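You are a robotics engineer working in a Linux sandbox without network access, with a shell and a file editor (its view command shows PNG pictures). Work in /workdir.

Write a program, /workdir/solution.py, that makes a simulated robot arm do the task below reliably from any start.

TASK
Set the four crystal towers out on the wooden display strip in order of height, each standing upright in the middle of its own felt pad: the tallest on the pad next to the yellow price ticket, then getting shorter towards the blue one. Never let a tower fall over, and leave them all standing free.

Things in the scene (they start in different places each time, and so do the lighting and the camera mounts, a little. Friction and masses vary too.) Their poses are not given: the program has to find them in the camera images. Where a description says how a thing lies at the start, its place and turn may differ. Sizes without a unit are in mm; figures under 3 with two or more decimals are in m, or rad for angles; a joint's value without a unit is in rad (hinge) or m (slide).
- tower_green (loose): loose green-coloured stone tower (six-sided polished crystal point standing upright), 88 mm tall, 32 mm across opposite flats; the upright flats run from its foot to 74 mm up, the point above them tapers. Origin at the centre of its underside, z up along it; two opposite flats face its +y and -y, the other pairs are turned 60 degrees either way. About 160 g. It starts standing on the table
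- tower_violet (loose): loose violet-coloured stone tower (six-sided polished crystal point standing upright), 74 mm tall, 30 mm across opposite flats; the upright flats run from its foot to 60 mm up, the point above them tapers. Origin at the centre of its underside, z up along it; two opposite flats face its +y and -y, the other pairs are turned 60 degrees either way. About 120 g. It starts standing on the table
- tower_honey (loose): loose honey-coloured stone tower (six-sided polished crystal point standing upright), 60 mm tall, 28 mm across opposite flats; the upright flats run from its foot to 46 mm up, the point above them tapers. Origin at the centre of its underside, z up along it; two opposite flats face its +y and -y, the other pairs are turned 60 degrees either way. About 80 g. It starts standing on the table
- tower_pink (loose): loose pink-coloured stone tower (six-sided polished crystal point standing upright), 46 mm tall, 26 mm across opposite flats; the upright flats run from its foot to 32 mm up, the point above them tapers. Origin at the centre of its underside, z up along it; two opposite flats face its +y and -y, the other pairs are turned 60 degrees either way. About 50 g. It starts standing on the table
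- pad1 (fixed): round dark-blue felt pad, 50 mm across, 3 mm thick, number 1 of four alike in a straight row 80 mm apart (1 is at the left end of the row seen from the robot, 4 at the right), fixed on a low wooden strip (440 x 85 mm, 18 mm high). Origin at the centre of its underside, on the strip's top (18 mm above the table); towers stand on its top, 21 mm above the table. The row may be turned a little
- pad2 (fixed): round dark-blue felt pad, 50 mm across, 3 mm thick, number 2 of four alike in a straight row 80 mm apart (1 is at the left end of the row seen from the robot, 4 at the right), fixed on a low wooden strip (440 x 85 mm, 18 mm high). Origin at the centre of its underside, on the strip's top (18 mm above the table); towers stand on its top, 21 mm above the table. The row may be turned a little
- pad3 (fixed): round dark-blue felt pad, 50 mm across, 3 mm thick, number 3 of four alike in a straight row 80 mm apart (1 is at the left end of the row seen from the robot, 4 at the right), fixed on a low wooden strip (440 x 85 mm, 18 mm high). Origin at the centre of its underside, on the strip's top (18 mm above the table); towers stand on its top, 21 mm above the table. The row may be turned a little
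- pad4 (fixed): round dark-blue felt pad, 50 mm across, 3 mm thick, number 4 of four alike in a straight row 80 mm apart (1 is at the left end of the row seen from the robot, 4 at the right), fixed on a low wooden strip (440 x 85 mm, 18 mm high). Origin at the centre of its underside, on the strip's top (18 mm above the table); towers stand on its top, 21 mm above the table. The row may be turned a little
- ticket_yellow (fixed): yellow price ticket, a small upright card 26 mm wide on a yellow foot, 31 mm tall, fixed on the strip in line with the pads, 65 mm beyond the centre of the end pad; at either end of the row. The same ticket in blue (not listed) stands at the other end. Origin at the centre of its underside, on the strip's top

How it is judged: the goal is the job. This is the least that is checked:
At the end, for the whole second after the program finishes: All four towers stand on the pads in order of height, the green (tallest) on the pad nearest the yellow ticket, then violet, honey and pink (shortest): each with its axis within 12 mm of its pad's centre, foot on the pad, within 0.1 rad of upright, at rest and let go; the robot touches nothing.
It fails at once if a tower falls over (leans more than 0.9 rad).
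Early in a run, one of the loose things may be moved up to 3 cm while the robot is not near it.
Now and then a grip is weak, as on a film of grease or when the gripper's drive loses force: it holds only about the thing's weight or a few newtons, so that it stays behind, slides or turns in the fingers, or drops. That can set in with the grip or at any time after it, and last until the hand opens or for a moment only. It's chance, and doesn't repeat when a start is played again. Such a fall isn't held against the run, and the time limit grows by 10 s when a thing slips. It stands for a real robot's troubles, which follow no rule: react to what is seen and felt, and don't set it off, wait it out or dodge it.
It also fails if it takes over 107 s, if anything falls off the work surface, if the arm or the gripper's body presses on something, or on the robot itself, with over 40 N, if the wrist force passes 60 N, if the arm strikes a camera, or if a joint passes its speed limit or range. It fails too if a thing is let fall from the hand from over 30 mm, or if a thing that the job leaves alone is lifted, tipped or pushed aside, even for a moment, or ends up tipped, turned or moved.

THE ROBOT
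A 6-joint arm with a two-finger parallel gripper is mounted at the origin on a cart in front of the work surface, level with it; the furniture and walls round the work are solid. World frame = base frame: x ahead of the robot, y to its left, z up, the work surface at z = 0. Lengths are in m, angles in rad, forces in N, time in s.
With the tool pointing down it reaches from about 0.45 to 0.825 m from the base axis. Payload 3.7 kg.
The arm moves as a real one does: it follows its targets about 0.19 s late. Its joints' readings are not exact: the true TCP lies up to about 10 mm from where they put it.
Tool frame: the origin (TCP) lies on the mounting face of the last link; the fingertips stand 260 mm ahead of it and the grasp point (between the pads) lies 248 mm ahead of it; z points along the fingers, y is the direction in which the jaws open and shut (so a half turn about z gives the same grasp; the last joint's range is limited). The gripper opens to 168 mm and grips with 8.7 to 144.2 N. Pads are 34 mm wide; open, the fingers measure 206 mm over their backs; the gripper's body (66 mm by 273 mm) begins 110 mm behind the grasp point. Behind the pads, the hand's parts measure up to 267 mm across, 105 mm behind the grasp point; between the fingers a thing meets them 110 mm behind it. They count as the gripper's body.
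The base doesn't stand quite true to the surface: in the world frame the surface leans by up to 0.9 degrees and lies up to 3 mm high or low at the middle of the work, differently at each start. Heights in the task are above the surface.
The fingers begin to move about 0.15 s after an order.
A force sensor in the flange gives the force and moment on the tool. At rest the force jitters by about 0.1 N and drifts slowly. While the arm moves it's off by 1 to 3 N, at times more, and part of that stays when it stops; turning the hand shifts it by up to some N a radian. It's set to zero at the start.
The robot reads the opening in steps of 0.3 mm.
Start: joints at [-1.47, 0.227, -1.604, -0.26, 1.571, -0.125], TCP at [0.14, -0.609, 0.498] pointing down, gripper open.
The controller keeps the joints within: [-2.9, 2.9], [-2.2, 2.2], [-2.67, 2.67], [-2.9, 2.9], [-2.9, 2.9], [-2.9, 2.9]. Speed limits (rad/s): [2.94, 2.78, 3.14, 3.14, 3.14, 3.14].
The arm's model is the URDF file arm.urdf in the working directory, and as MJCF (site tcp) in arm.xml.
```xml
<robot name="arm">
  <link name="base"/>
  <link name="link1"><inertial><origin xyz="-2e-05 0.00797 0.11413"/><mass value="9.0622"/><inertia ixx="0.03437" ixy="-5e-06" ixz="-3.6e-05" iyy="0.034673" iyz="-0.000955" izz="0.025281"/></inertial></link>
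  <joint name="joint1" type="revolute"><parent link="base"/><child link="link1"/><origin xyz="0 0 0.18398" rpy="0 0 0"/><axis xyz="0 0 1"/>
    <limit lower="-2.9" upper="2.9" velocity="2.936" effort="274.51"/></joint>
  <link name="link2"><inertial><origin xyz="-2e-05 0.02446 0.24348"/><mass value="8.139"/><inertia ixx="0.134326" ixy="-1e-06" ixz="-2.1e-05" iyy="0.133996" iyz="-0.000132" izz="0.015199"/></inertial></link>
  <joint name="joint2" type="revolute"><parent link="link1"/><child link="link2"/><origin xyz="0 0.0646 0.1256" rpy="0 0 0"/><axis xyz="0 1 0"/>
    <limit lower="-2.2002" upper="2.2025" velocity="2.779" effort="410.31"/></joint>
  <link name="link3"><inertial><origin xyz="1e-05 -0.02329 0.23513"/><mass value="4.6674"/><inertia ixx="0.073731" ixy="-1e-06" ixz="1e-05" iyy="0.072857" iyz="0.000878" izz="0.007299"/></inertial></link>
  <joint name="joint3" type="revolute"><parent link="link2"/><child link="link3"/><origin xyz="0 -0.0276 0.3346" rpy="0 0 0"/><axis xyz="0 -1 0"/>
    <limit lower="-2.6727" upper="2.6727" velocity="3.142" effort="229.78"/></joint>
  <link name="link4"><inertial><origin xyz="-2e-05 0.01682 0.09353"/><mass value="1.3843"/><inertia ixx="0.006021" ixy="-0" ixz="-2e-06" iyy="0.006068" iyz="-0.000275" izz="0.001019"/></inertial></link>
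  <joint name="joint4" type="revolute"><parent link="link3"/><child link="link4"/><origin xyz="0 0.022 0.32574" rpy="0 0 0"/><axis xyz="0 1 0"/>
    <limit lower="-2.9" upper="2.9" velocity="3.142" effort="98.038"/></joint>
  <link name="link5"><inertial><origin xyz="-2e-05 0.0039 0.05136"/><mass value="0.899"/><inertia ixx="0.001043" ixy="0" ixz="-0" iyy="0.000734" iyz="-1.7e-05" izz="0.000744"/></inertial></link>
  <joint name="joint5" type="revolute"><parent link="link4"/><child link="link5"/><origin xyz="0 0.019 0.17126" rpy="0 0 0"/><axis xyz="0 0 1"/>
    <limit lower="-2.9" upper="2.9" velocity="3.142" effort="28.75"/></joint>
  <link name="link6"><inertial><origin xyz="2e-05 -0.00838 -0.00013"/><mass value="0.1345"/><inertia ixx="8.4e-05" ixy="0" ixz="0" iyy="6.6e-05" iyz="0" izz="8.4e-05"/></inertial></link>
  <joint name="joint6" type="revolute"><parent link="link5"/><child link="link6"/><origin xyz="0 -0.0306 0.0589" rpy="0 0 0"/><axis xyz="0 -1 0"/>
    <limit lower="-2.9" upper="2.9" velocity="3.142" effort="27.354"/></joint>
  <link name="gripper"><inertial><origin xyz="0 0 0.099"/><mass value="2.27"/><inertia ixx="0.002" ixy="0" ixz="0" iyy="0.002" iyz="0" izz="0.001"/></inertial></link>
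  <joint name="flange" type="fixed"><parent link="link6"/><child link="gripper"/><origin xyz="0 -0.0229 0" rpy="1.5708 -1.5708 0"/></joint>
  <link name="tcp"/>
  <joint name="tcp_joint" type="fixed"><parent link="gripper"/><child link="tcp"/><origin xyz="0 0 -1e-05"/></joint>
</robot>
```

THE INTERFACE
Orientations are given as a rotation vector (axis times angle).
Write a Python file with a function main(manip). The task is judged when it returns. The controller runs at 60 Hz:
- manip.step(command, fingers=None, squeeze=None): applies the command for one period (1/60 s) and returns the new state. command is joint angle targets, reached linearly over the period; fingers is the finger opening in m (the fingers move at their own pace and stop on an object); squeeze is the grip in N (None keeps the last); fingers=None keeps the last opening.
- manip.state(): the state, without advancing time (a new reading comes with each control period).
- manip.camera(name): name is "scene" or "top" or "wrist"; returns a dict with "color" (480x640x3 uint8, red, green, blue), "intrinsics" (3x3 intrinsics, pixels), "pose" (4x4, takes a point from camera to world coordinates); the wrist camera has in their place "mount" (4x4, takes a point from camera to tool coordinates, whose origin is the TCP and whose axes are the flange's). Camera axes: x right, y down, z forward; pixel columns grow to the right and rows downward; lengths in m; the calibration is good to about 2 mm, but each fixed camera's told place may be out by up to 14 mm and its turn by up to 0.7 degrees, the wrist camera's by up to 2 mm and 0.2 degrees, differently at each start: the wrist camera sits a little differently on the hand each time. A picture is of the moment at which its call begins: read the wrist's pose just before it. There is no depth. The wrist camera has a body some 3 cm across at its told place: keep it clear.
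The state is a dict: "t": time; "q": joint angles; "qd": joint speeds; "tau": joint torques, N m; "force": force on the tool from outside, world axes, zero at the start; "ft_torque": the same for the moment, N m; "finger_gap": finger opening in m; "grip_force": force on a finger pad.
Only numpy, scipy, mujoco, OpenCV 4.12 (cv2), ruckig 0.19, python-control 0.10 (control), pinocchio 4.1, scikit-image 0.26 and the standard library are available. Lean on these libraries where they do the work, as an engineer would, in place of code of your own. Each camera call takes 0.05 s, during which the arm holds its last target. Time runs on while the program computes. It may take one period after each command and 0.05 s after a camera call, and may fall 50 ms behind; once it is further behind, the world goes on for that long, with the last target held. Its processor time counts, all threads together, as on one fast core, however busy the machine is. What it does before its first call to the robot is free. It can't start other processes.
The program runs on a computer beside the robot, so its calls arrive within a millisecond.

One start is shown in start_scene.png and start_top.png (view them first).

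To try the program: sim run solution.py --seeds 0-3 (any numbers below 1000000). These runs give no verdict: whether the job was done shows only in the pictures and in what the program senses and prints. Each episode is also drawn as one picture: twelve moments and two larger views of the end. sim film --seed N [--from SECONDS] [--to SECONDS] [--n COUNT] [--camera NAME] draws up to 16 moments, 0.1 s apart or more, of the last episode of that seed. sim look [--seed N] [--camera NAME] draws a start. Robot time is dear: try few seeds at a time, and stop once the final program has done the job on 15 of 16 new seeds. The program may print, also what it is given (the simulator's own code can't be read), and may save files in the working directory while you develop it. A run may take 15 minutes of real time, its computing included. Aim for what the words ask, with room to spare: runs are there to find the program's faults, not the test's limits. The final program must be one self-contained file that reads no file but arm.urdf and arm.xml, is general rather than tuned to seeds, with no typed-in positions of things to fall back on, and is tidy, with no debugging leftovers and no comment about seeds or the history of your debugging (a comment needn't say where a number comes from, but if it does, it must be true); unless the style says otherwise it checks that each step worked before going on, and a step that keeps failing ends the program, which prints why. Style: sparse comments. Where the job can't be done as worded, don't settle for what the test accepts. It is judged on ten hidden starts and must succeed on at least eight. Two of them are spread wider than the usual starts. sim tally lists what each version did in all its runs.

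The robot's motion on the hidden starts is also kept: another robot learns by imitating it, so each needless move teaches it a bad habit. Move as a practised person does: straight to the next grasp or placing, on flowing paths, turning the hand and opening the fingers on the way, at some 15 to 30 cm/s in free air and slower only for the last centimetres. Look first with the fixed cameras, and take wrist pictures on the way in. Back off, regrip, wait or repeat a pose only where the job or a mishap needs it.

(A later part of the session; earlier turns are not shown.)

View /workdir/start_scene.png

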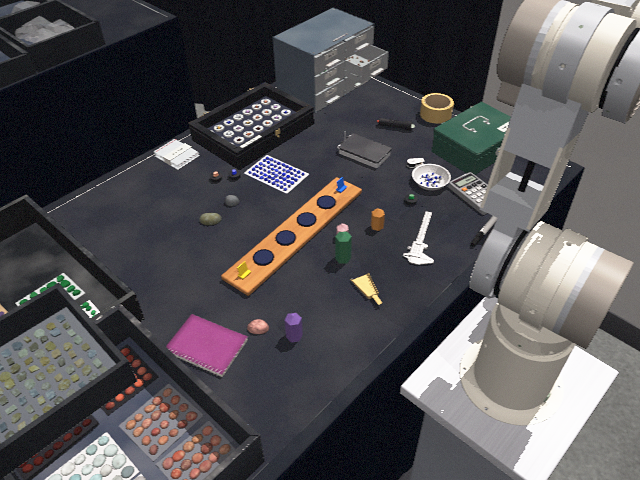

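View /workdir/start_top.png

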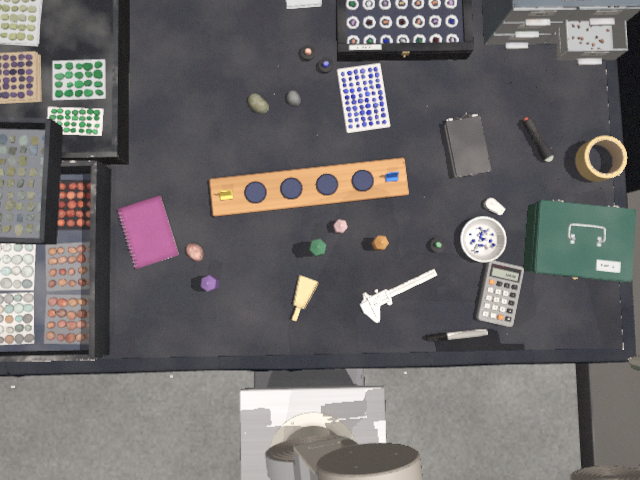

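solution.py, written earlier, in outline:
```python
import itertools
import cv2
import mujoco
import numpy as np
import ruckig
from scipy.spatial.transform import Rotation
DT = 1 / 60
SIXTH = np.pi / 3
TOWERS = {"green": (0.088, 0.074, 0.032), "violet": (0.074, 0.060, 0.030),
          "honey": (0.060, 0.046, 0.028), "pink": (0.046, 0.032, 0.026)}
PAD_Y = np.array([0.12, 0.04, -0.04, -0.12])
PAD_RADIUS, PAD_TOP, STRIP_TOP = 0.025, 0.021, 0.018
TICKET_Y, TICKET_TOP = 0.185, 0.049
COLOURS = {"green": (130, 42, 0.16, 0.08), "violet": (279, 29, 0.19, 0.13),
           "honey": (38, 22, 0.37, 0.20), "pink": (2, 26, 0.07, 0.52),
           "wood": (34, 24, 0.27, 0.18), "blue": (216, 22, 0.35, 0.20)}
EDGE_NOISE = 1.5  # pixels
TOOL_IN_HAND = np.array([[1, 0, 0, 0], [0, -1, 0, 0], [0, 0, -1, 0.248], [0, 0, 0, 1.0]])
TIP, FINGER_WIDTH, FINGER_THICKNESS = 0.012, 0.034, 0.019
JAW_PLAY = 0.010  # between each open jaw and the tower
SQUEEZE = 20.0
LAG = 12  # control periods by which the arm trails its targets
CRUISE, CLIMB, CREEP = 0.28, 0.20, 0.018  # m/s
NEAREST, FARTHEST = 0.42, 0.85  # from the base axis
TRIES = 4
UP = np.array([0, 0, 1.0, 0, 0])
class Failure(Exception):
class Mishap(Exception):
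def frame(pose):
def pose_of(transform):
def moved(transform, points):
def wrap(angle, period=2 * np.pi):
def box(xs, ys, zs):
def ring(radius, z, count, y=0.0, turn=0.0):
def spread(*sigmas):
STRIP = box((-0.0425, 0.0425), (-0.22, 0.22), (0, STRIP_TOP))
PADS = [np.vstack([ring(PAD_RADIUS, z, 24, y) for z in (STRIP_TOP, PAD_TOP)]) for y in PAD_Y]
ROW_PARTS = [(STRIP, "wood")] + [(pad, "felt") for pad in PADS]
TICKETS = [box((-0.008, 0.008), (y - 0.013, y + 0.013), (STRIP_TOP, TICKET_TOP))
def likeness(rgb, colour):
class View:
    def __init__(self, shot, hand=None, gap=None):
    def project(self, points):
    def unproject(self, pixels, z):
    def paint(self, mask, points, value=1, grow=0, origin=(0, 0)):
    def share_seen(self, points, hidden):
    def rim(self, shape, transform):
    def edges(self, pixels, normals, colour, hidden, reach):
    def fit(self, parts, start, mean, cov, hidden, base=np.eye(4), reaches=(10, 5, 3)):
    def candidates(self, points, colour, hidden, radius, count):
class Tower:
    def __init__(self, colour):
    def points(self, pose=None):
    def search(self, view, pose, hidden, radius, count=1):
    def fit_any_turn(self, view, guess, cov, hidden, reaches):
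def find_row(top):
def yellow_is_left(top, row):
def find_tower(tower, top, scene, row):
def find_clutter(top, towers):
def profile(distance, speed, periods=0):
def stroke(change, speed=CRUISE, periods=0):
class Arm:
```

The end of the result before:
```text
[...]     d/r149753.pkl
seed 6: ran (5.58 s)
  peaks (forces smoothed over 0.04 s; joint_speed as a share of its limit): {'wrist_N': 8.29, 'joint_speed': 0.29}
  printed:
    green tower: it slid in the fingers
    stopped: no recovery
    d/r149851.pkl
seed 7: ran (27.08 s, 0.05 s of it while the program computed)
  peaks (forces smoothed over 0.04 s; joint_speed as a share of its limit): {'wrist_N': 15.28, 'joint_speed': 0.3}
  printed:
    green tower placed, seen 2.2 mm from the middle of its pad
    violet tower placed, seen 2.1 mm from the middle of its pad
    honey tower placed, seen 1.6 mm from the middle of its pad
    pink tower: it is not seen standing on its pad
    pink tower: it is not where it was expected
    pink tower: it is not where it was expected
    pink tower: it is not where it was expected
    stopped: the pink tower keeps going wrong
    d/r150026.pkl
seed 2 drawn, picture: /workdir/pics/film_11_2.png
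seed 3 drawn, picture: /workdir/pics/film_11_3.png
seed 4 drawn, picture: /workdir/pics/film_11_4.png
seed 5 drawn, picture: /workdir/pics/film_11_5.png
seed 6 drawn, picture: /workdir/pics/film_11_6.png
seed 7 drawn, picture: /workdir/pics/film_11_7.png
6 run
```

```bash
cd /workdir; python an.py d/r149583.pkl 6 11; cp m.png m0.png; python an.py d/r149634.pkl 9 13;cp m.png m1.png; python an.py d/r149851.pkl 3 6; cp m.png m2.png; python an.py d/r150026.pkl 20 25; cp m.png m3.png; python -c "
import cv2,numpy as np,pickle
cv2.imwrite('m.png',np.vstack([cv2.imread(f'm{i}.png')[:600] for i in range(4)]))
R=pickle.load(open('d/r149851.pkl','rb'))
for s,q,f in R['log'][-50::2]: print(round(s['t'],3),round(s['grip_force'],2),round(s['finger_gap'],4),s['force'].round(1),f)
"
```

View /workdir/m.png

```text
6.60 withdraw green
   7.00 cpu14 seen g    hand[663.   58.1  70.5 -92.6] row[ 643.3  -61.    -9.3 -155.6] green[ 664.9   57.    59.7 -106.7    0. ] 
7.00 reach violet
   7.77 cpu26 seen g    hand[585.1  71.3 143.6 281. ] row[ 643.7  -61.6  -10.  -154.1] violet[ 451.3   95.1   29.  -143.7    0. ] 
   8.25 cpu24 seen gvh  hand[472.3  92.3 131.1 815.3] row[ 645.6  -61.9  -10.5 -157.4] violet[ 452.4   94.4   29.2 -178.     0. ] 
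8.25 recover violet
8.38 reach violet
   8.98 cpu19 seen gvh  hand[ 459.5   94.1  108.3 1165.6] row[ 647.3  -61.4  -10.9 -158.7] violet[ 454.1   94.5   30.7 -171.4    0. ] 
   9.34 cpu17 seen v    hand[ 417.1  160.4   65.8 -307.9] row[ 574.     2.8   -8.7 -158.7] violet[413.9 159.2  31.7 744.3   0. ] 
9.49 grasp violet
9.82 carry violet
   10.28 cpu14 seen v    hand[ 411.3  159.4   47.2 -302.5] row[ 574.     2.8   -8.7 -158.7] violet[ 410.   159.3   46.  -313.9   17.6] grip[ -1.2  -0.5  -1.2 -11.4   9.8]
   11.07 cpu31 seen vh   hand[ 506.5   44.6   90.5 -182.7] row[ 574.     2.9   -8.3 -159.6] violet[ 505.2   44.3   89.3 -197.5    9.3] grip[ -1.2  -0.5  -1.2 -14.9  10.9]
11.07 set_down 
12.53 withdraw violet
   12.91 cpu27 seen g    hand[ 566.9  -35.8   60.7 -102.7] row[ 573.4    3.8   -7.2 -162.9] violet[ 568.   -36.6   51.8 -117.6   -0. ] 
   3.30 cpu27 seen gvhp hand[456.4  -4.9  80.6 -64.2] row[635.1  80.6  -5.6 -43.4] green[454.6  -6.6  42.  -75.3   0. ] 
3.45 grasp green
3.78 carry green
   4.23 cpu21 seen gvp  hand[451.7  -6.   58.1 -75.5] row[635.1  80.6  -5.6 -43.4] green[450.8  -6.8  43.3 -73.3  15.3] grip[ -0.7  -0.8 -14.9   2.2   5.4]
4.23 recover green
   20.15 cpu15 seen p    hand[379.9 239.6 112.6 776.5] row[ 656.7   45.4   -6.1 -102.9] pink[376.3 247.6  18.  792.8  -0. ] 
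   20.45 cpu14 seen p    hand[377.7 248.8  53.3 797.5] row[ 656.7   45.4   -6.1 -102.9] pink[376.4 247.8  18.3 795.1  -0. ] 
20.53 grasp pink
20.87 carry pink
   21.32 cpu13 seen p    hand[373.6 246.1  34.6 795.2] row[ 656.7   45.4   -6.1 -102.9] pink[372.6 245.1  31.6 799.9   5.4] grip[-1.4  0.  -3.   4.7 -4.1]
   22.18 cpu17 seen pvh  hand[489.2 114.1 114.9 794.5] row[ 655.9   46.1   -5.8 -102.5] pink[488.2 113.2 111.8 807.4  -7.3] grip[-1.4  0.1 -3.1 12.9 -5.7]
   22.72 cpu23 seen pvh  hand[580.6   5.1 115.  794.4] row[ 654.4   47.1   -7.1 -103.2] pink[579.6   4.1 111.9 805.5  -1.3] grip[-1.4  0.  -3.1 11.2 -1. ]
22.72 set_down 
24.35 withdraw pink
   24.70 cpu21 seen h    hand[641.3 -70.9  42.2 795.1] row[ 654.2   48.1   -5.8 -102.9] pink[642.3 -72.3  34.7 806.4  -0. ] 
3.417 0.0 0.0519 [-4.9 -0.1 -0.3] 0.052000000000000005
3.45 0.0 0.0519 [-4.6 -0.7 -0.8] 0.052000000000000005
3.483 0.0 0.0519 [-4.4 -0.9 -1.8] 0.0
3.517 0.0 0.0519 [-3.7 -1.9 -2.7] 0.0
3.55 0.0 0.0519 [-4.4 -1.9 -2.1] 0.0
3.583 0.0 0.0519 [-5.  -1.3 -0.9] 0.0
3.617 0.0 0.0516 [-4.8 -1.3 -0.8] 0.0
3.65 0.0 0.0485 [-4.7 -1.4 -1. ] 0.0
3.683 0.0 0.0445 [-5.2 -0.9 -0.3] 0.0
3.717 0.0 0.0401 [-5.  -0.7 -0.1] 0.0
3.75 0.0 0.035 [-4.5 -1.5  0.1] 0.0
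3.783 20.06 0.032 [-4.6 -1.6 -0.8] 0.0
3.817 20.0 0.032 [-4.4 -1.7 -0.9] 0.0
3.85 20.0 0.032 [-5.2 -0.5  3.1] 0.0
3.883 20.0 0.032 [-5.6 -0.3  6.2] 0.0
3.917 20.0 0.032 [-5.9  0.4 10.6] 0.0
3.95 15.53 0.032 [-5.3 -0.4 -0.7] 0.0
3.983 12.9 0.032 [-4.1 -0.7  0. ] 0.0
4.017 12.33 0.032 [-3.4 -1.3  0.5] 0.0
4.05 12.2 0.032 [-3.4 -1.1 -0.7] 0.0
4.083 12.18 0.032 [-5.2 -1.5 -2.7] 0.0
4.117 12.17 0.032 [-5.1 -0.9 -3.9] 0.0
4.15 12.16 0.032 [-4.1 -1.  -4.4] 0.0
4.183 12.17 0.032 [-4.2 -0.1 -3.3] 0.0
4.217 12.16 0.032 [-4.7 -0.3 -3.1] 0.0
```

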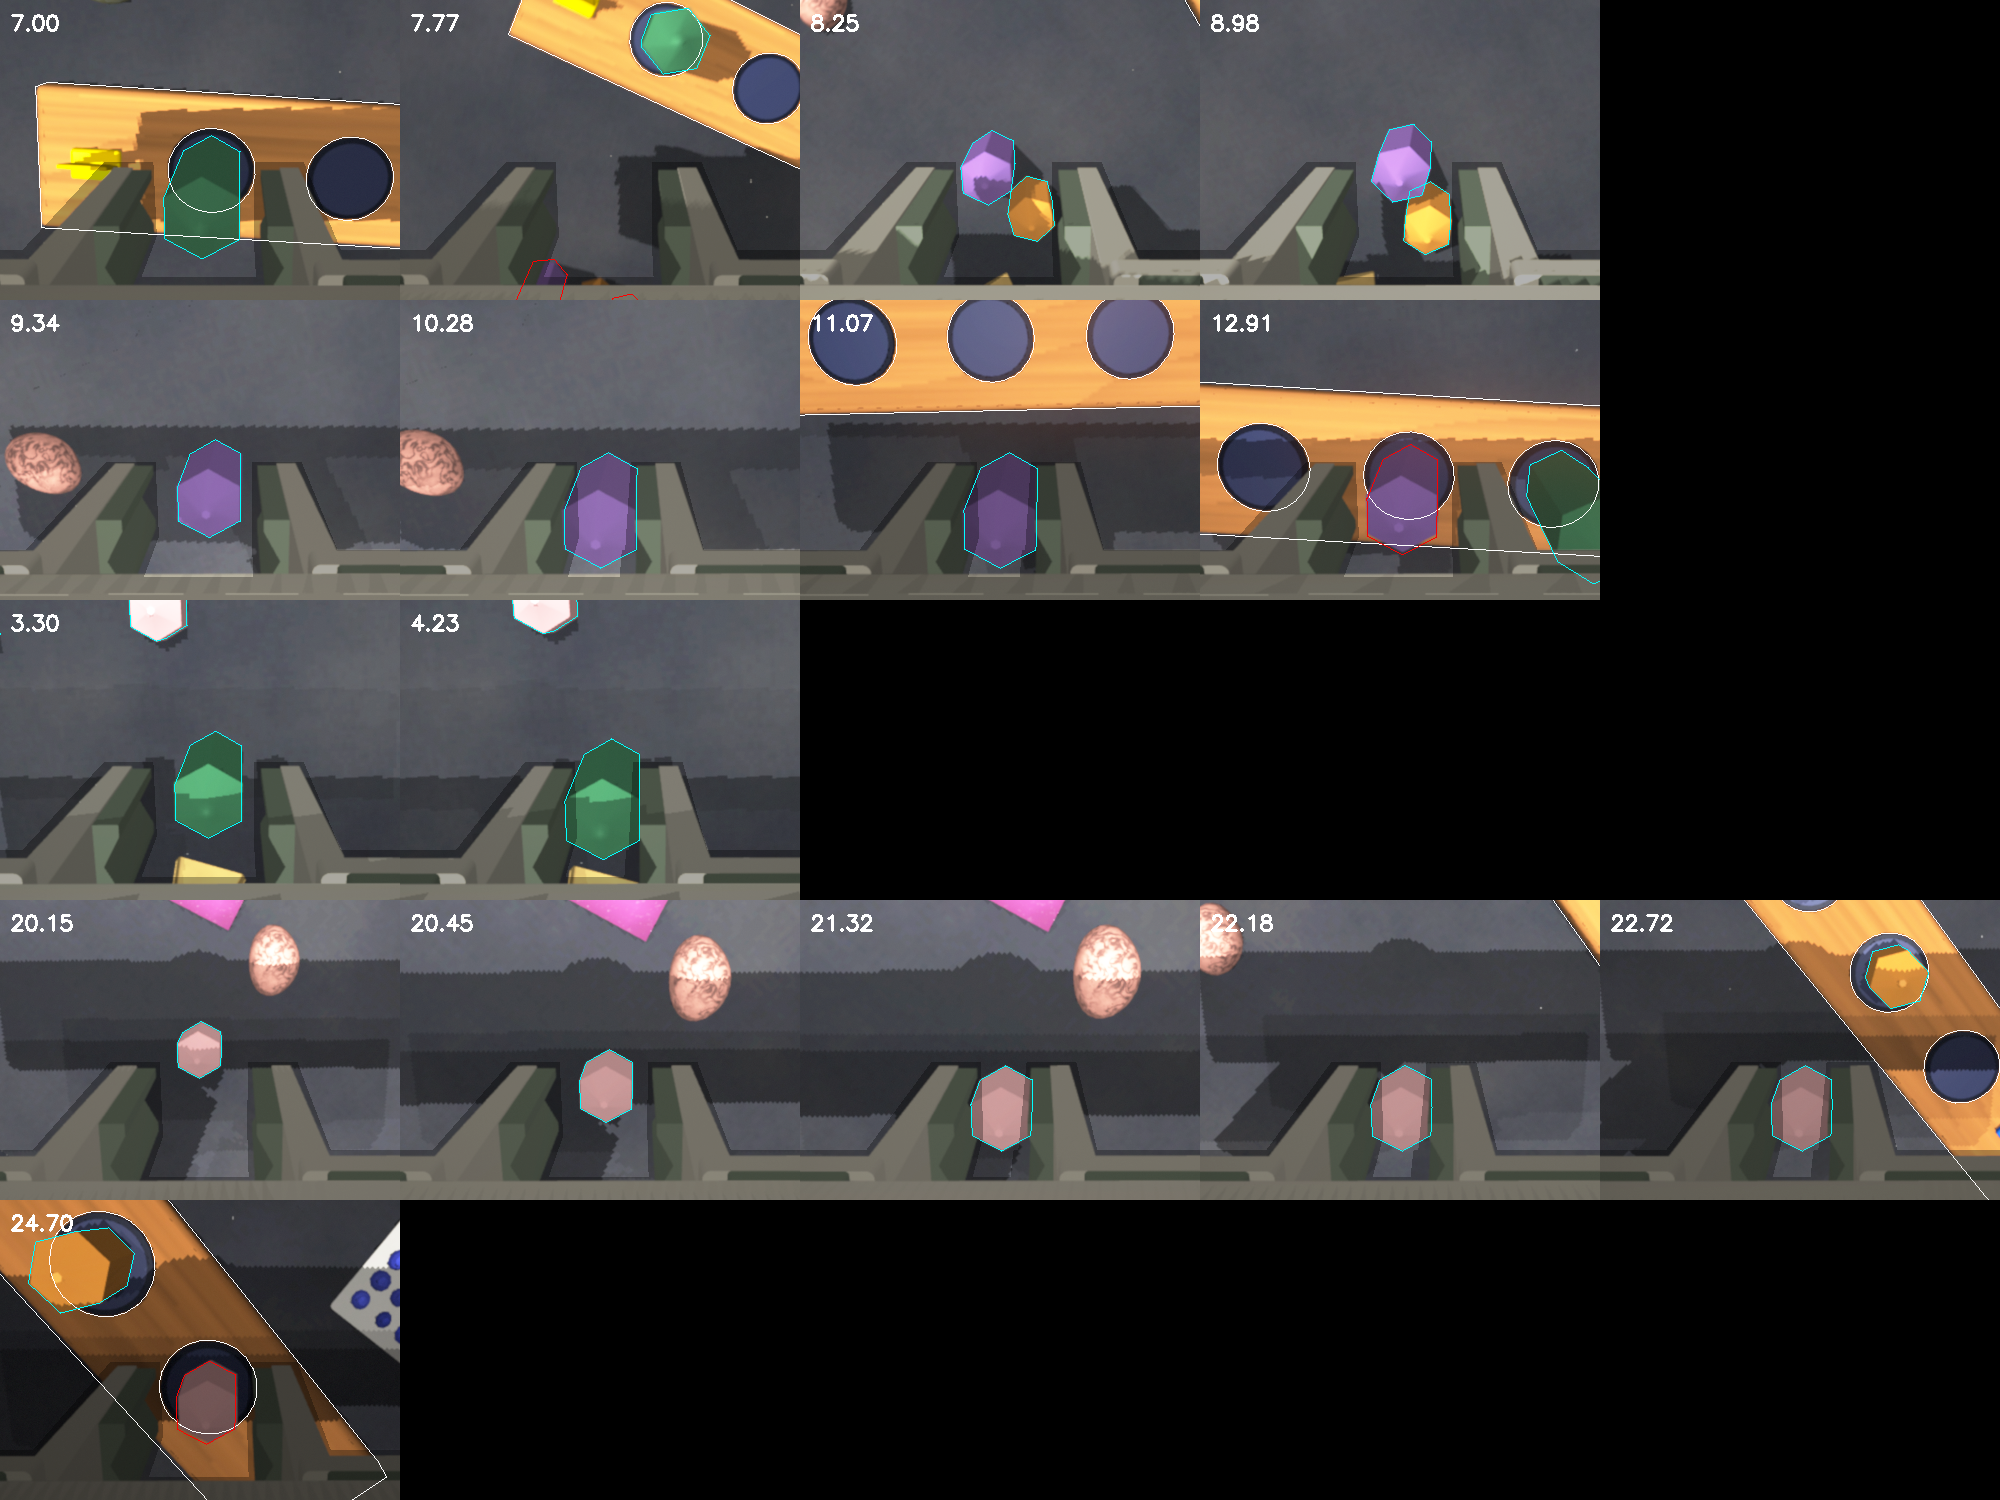

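```bash
cd /workdir; cat > t5.py <<'E'
from solution import *
import pickle
import matplotlib; matplotlib.use('Agg'); import matplotlib.pyplot as plt
np.set_printoptions(suppress=True,linewidth=200,precision=2)
def hsv(px): return cv2.cvtColor(px[None].astype(np.float32)/255,cv2.COLOR_RGB2HSV)[0]
for f,t,rows in (('d/r149634.pkl',12.91,range(225,365,7)),('d/r150026.pkl',24.70,range(240,355,8))):
    R=pickle.load(open(f,'rb')); d=[e for e in R['ev'] if e[1]=='look' and abs(e[0]-t)<.02][0][2]; im=R['pics'][d['i']][2]['color']
    px=im[list(rows),277]; print(np.c_[list(rows),px,hsv(px)])
R=pickle.load(open('d/r149753.pkl','rb'))
class M:
    def state(s): return R['log'][0][0]
A=Arm(M()); L=R['log']; t=np.array([l[0]['t'] for l in L]); q=np.array([l[0]['q'] for l in L]); c=np.array([l[1] for l in L])
tt=np.arange(t[0],t[-1],DT); Q=np.array([np.interp(tt,t,q[:,j]) for j in range(6)]).T; C=c[np.searchsorted(t,tt+1e-4)-1]
for j in range(6):
    lags=np.arange(.1,.3,.004); e=[np.std(np.interp(tt-l,tt,C[:,j])-Q[:,j]) for l in lags]; print(j,lags[np.argmin(e)].round(3),round(min(e),4))
P=lambda X:np.array([pose_of(A.tool(x)@np.linalg.inv(TOOL_IN_HAND)) for x in X])
Cl=np.array([np.interp(tt-.19,tt,C[:,j]) for j in range(6)]).T
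H,G=P(Q),P(Cl)
fig,ax=plt.subplots(4,1,figsize=(18,12),sharex=True); ax[0].plot(tt,H[:,2]); ax[1].plot(tt,(H-G)[:,:3]*1e3); ax[2].plot(tt,(Q-Cl)[:,:4]*1e3); ax[3].plot(tt[1:],np.linalg.norm(np.diff(H[:,:3],axis=0),axis=1)/DT)
for a in ax: a.grid()
ax[0].set_xlim(2,15); plt.tight_layout(); plt.savefig('p.png',dpi=90)
E
python t5.py; python -c "
import os;os.environ['MUJOCO_GL']='osmesa'
import mujoco
m=mujoco.MjModel.from_xml_path('/workdir/arm.xml');r=mujoco.Renderer(m);print('ok')" 2>&1 | tail -1
```

View /workdir/p.png

```text
[[225.   254.   203.   110.    38.75   0.57   1.  ]
 [232.   110.    73.    57.    18.11   0.48   0.43]
 [239.    85.    75.   101.   263.08   0.26   0.4 ]
 [246.    92.    64.    96.   292.5    0.33   0.38]
 [253.    94.    65.    98.   292.73   0.34   0.38]
 [260.    92.    64.    98.   289.41   0.35   0.38]
 [267.    91.    63.    98.   288.     0.36   0.38]
 [274.    89.    63.    99.   283.33   0.36   0.39]
 [281.   125.    91.   149.   275.17   0.39   0.58]
 [288.   122.    88.   147.   274.58   0.4    0.58]
 [295.   122.    88.   147.   274.58   0.4    0.58]
 [302.   122.    90.   147.   273.68   0.39   0.58]
 [309.   120.    87.   147.   273.     0.41   0.58]
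 [316.   118.    87.   143.   273.21   0.39   0.56]
 [323.   114.    84.   140.   272.14   0.4    0.55]
 [330.   106.    80.   131.   270.59   0.39   0.51]
 [337.   106.    79.   131.   271.15   0.4    0.51]
 [344.   107.    80.   132.   271.15   0.39   0.52]
 [351.    54.    53.    58.   252.     0.09   0.23]
 [358.    55.    53.    59.   260.     0.1    0.23]]
[[240.    83.    54.    31.    26.54   0.63   0.33]
 [248.    23.    27.    39.   225.     0.41   0.15]
 [256.    21.    23.    35.   231.43   0.4    0.14]
 [264.    98.    73.    74.   357.6    0.26   0.38]
 [272.    99.    74.    76.   355.2    0.25   0.39]
 [280.   103.    77.    77.     0.     0.25   0.4 ]
 [288.   115.    85.    86.   358.     0.26   0.45]
 [296.   114.    86.    85.     2.07   0.25   0.45]
 [304.   114.    85.    85.     0.     0.25   0.45]
 [312.   114.    85.    85.     0.     0.25   0.45]
 [320.   114.    85.    85.     0.     0.25   0.45]
 [328.   116.    87.    86.     2.     0.26   0.45]
 [336.   105.    77.    78.   357.86   0.27   0.41]
 [344.   154.    98.    52.    27.06   0.66   0.6 ]
 [352.   146.    93.    48.    27.55   0.67   0.57]]
0 0.188 0.0024
1 0.188 0.0045
2 0.188 0.0053
3 0.184 0.0083
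4 0.26 0.0005
5 0.188 0.0045
AttributeError: 'NoneType' object has no attribute 'glGetError'
```

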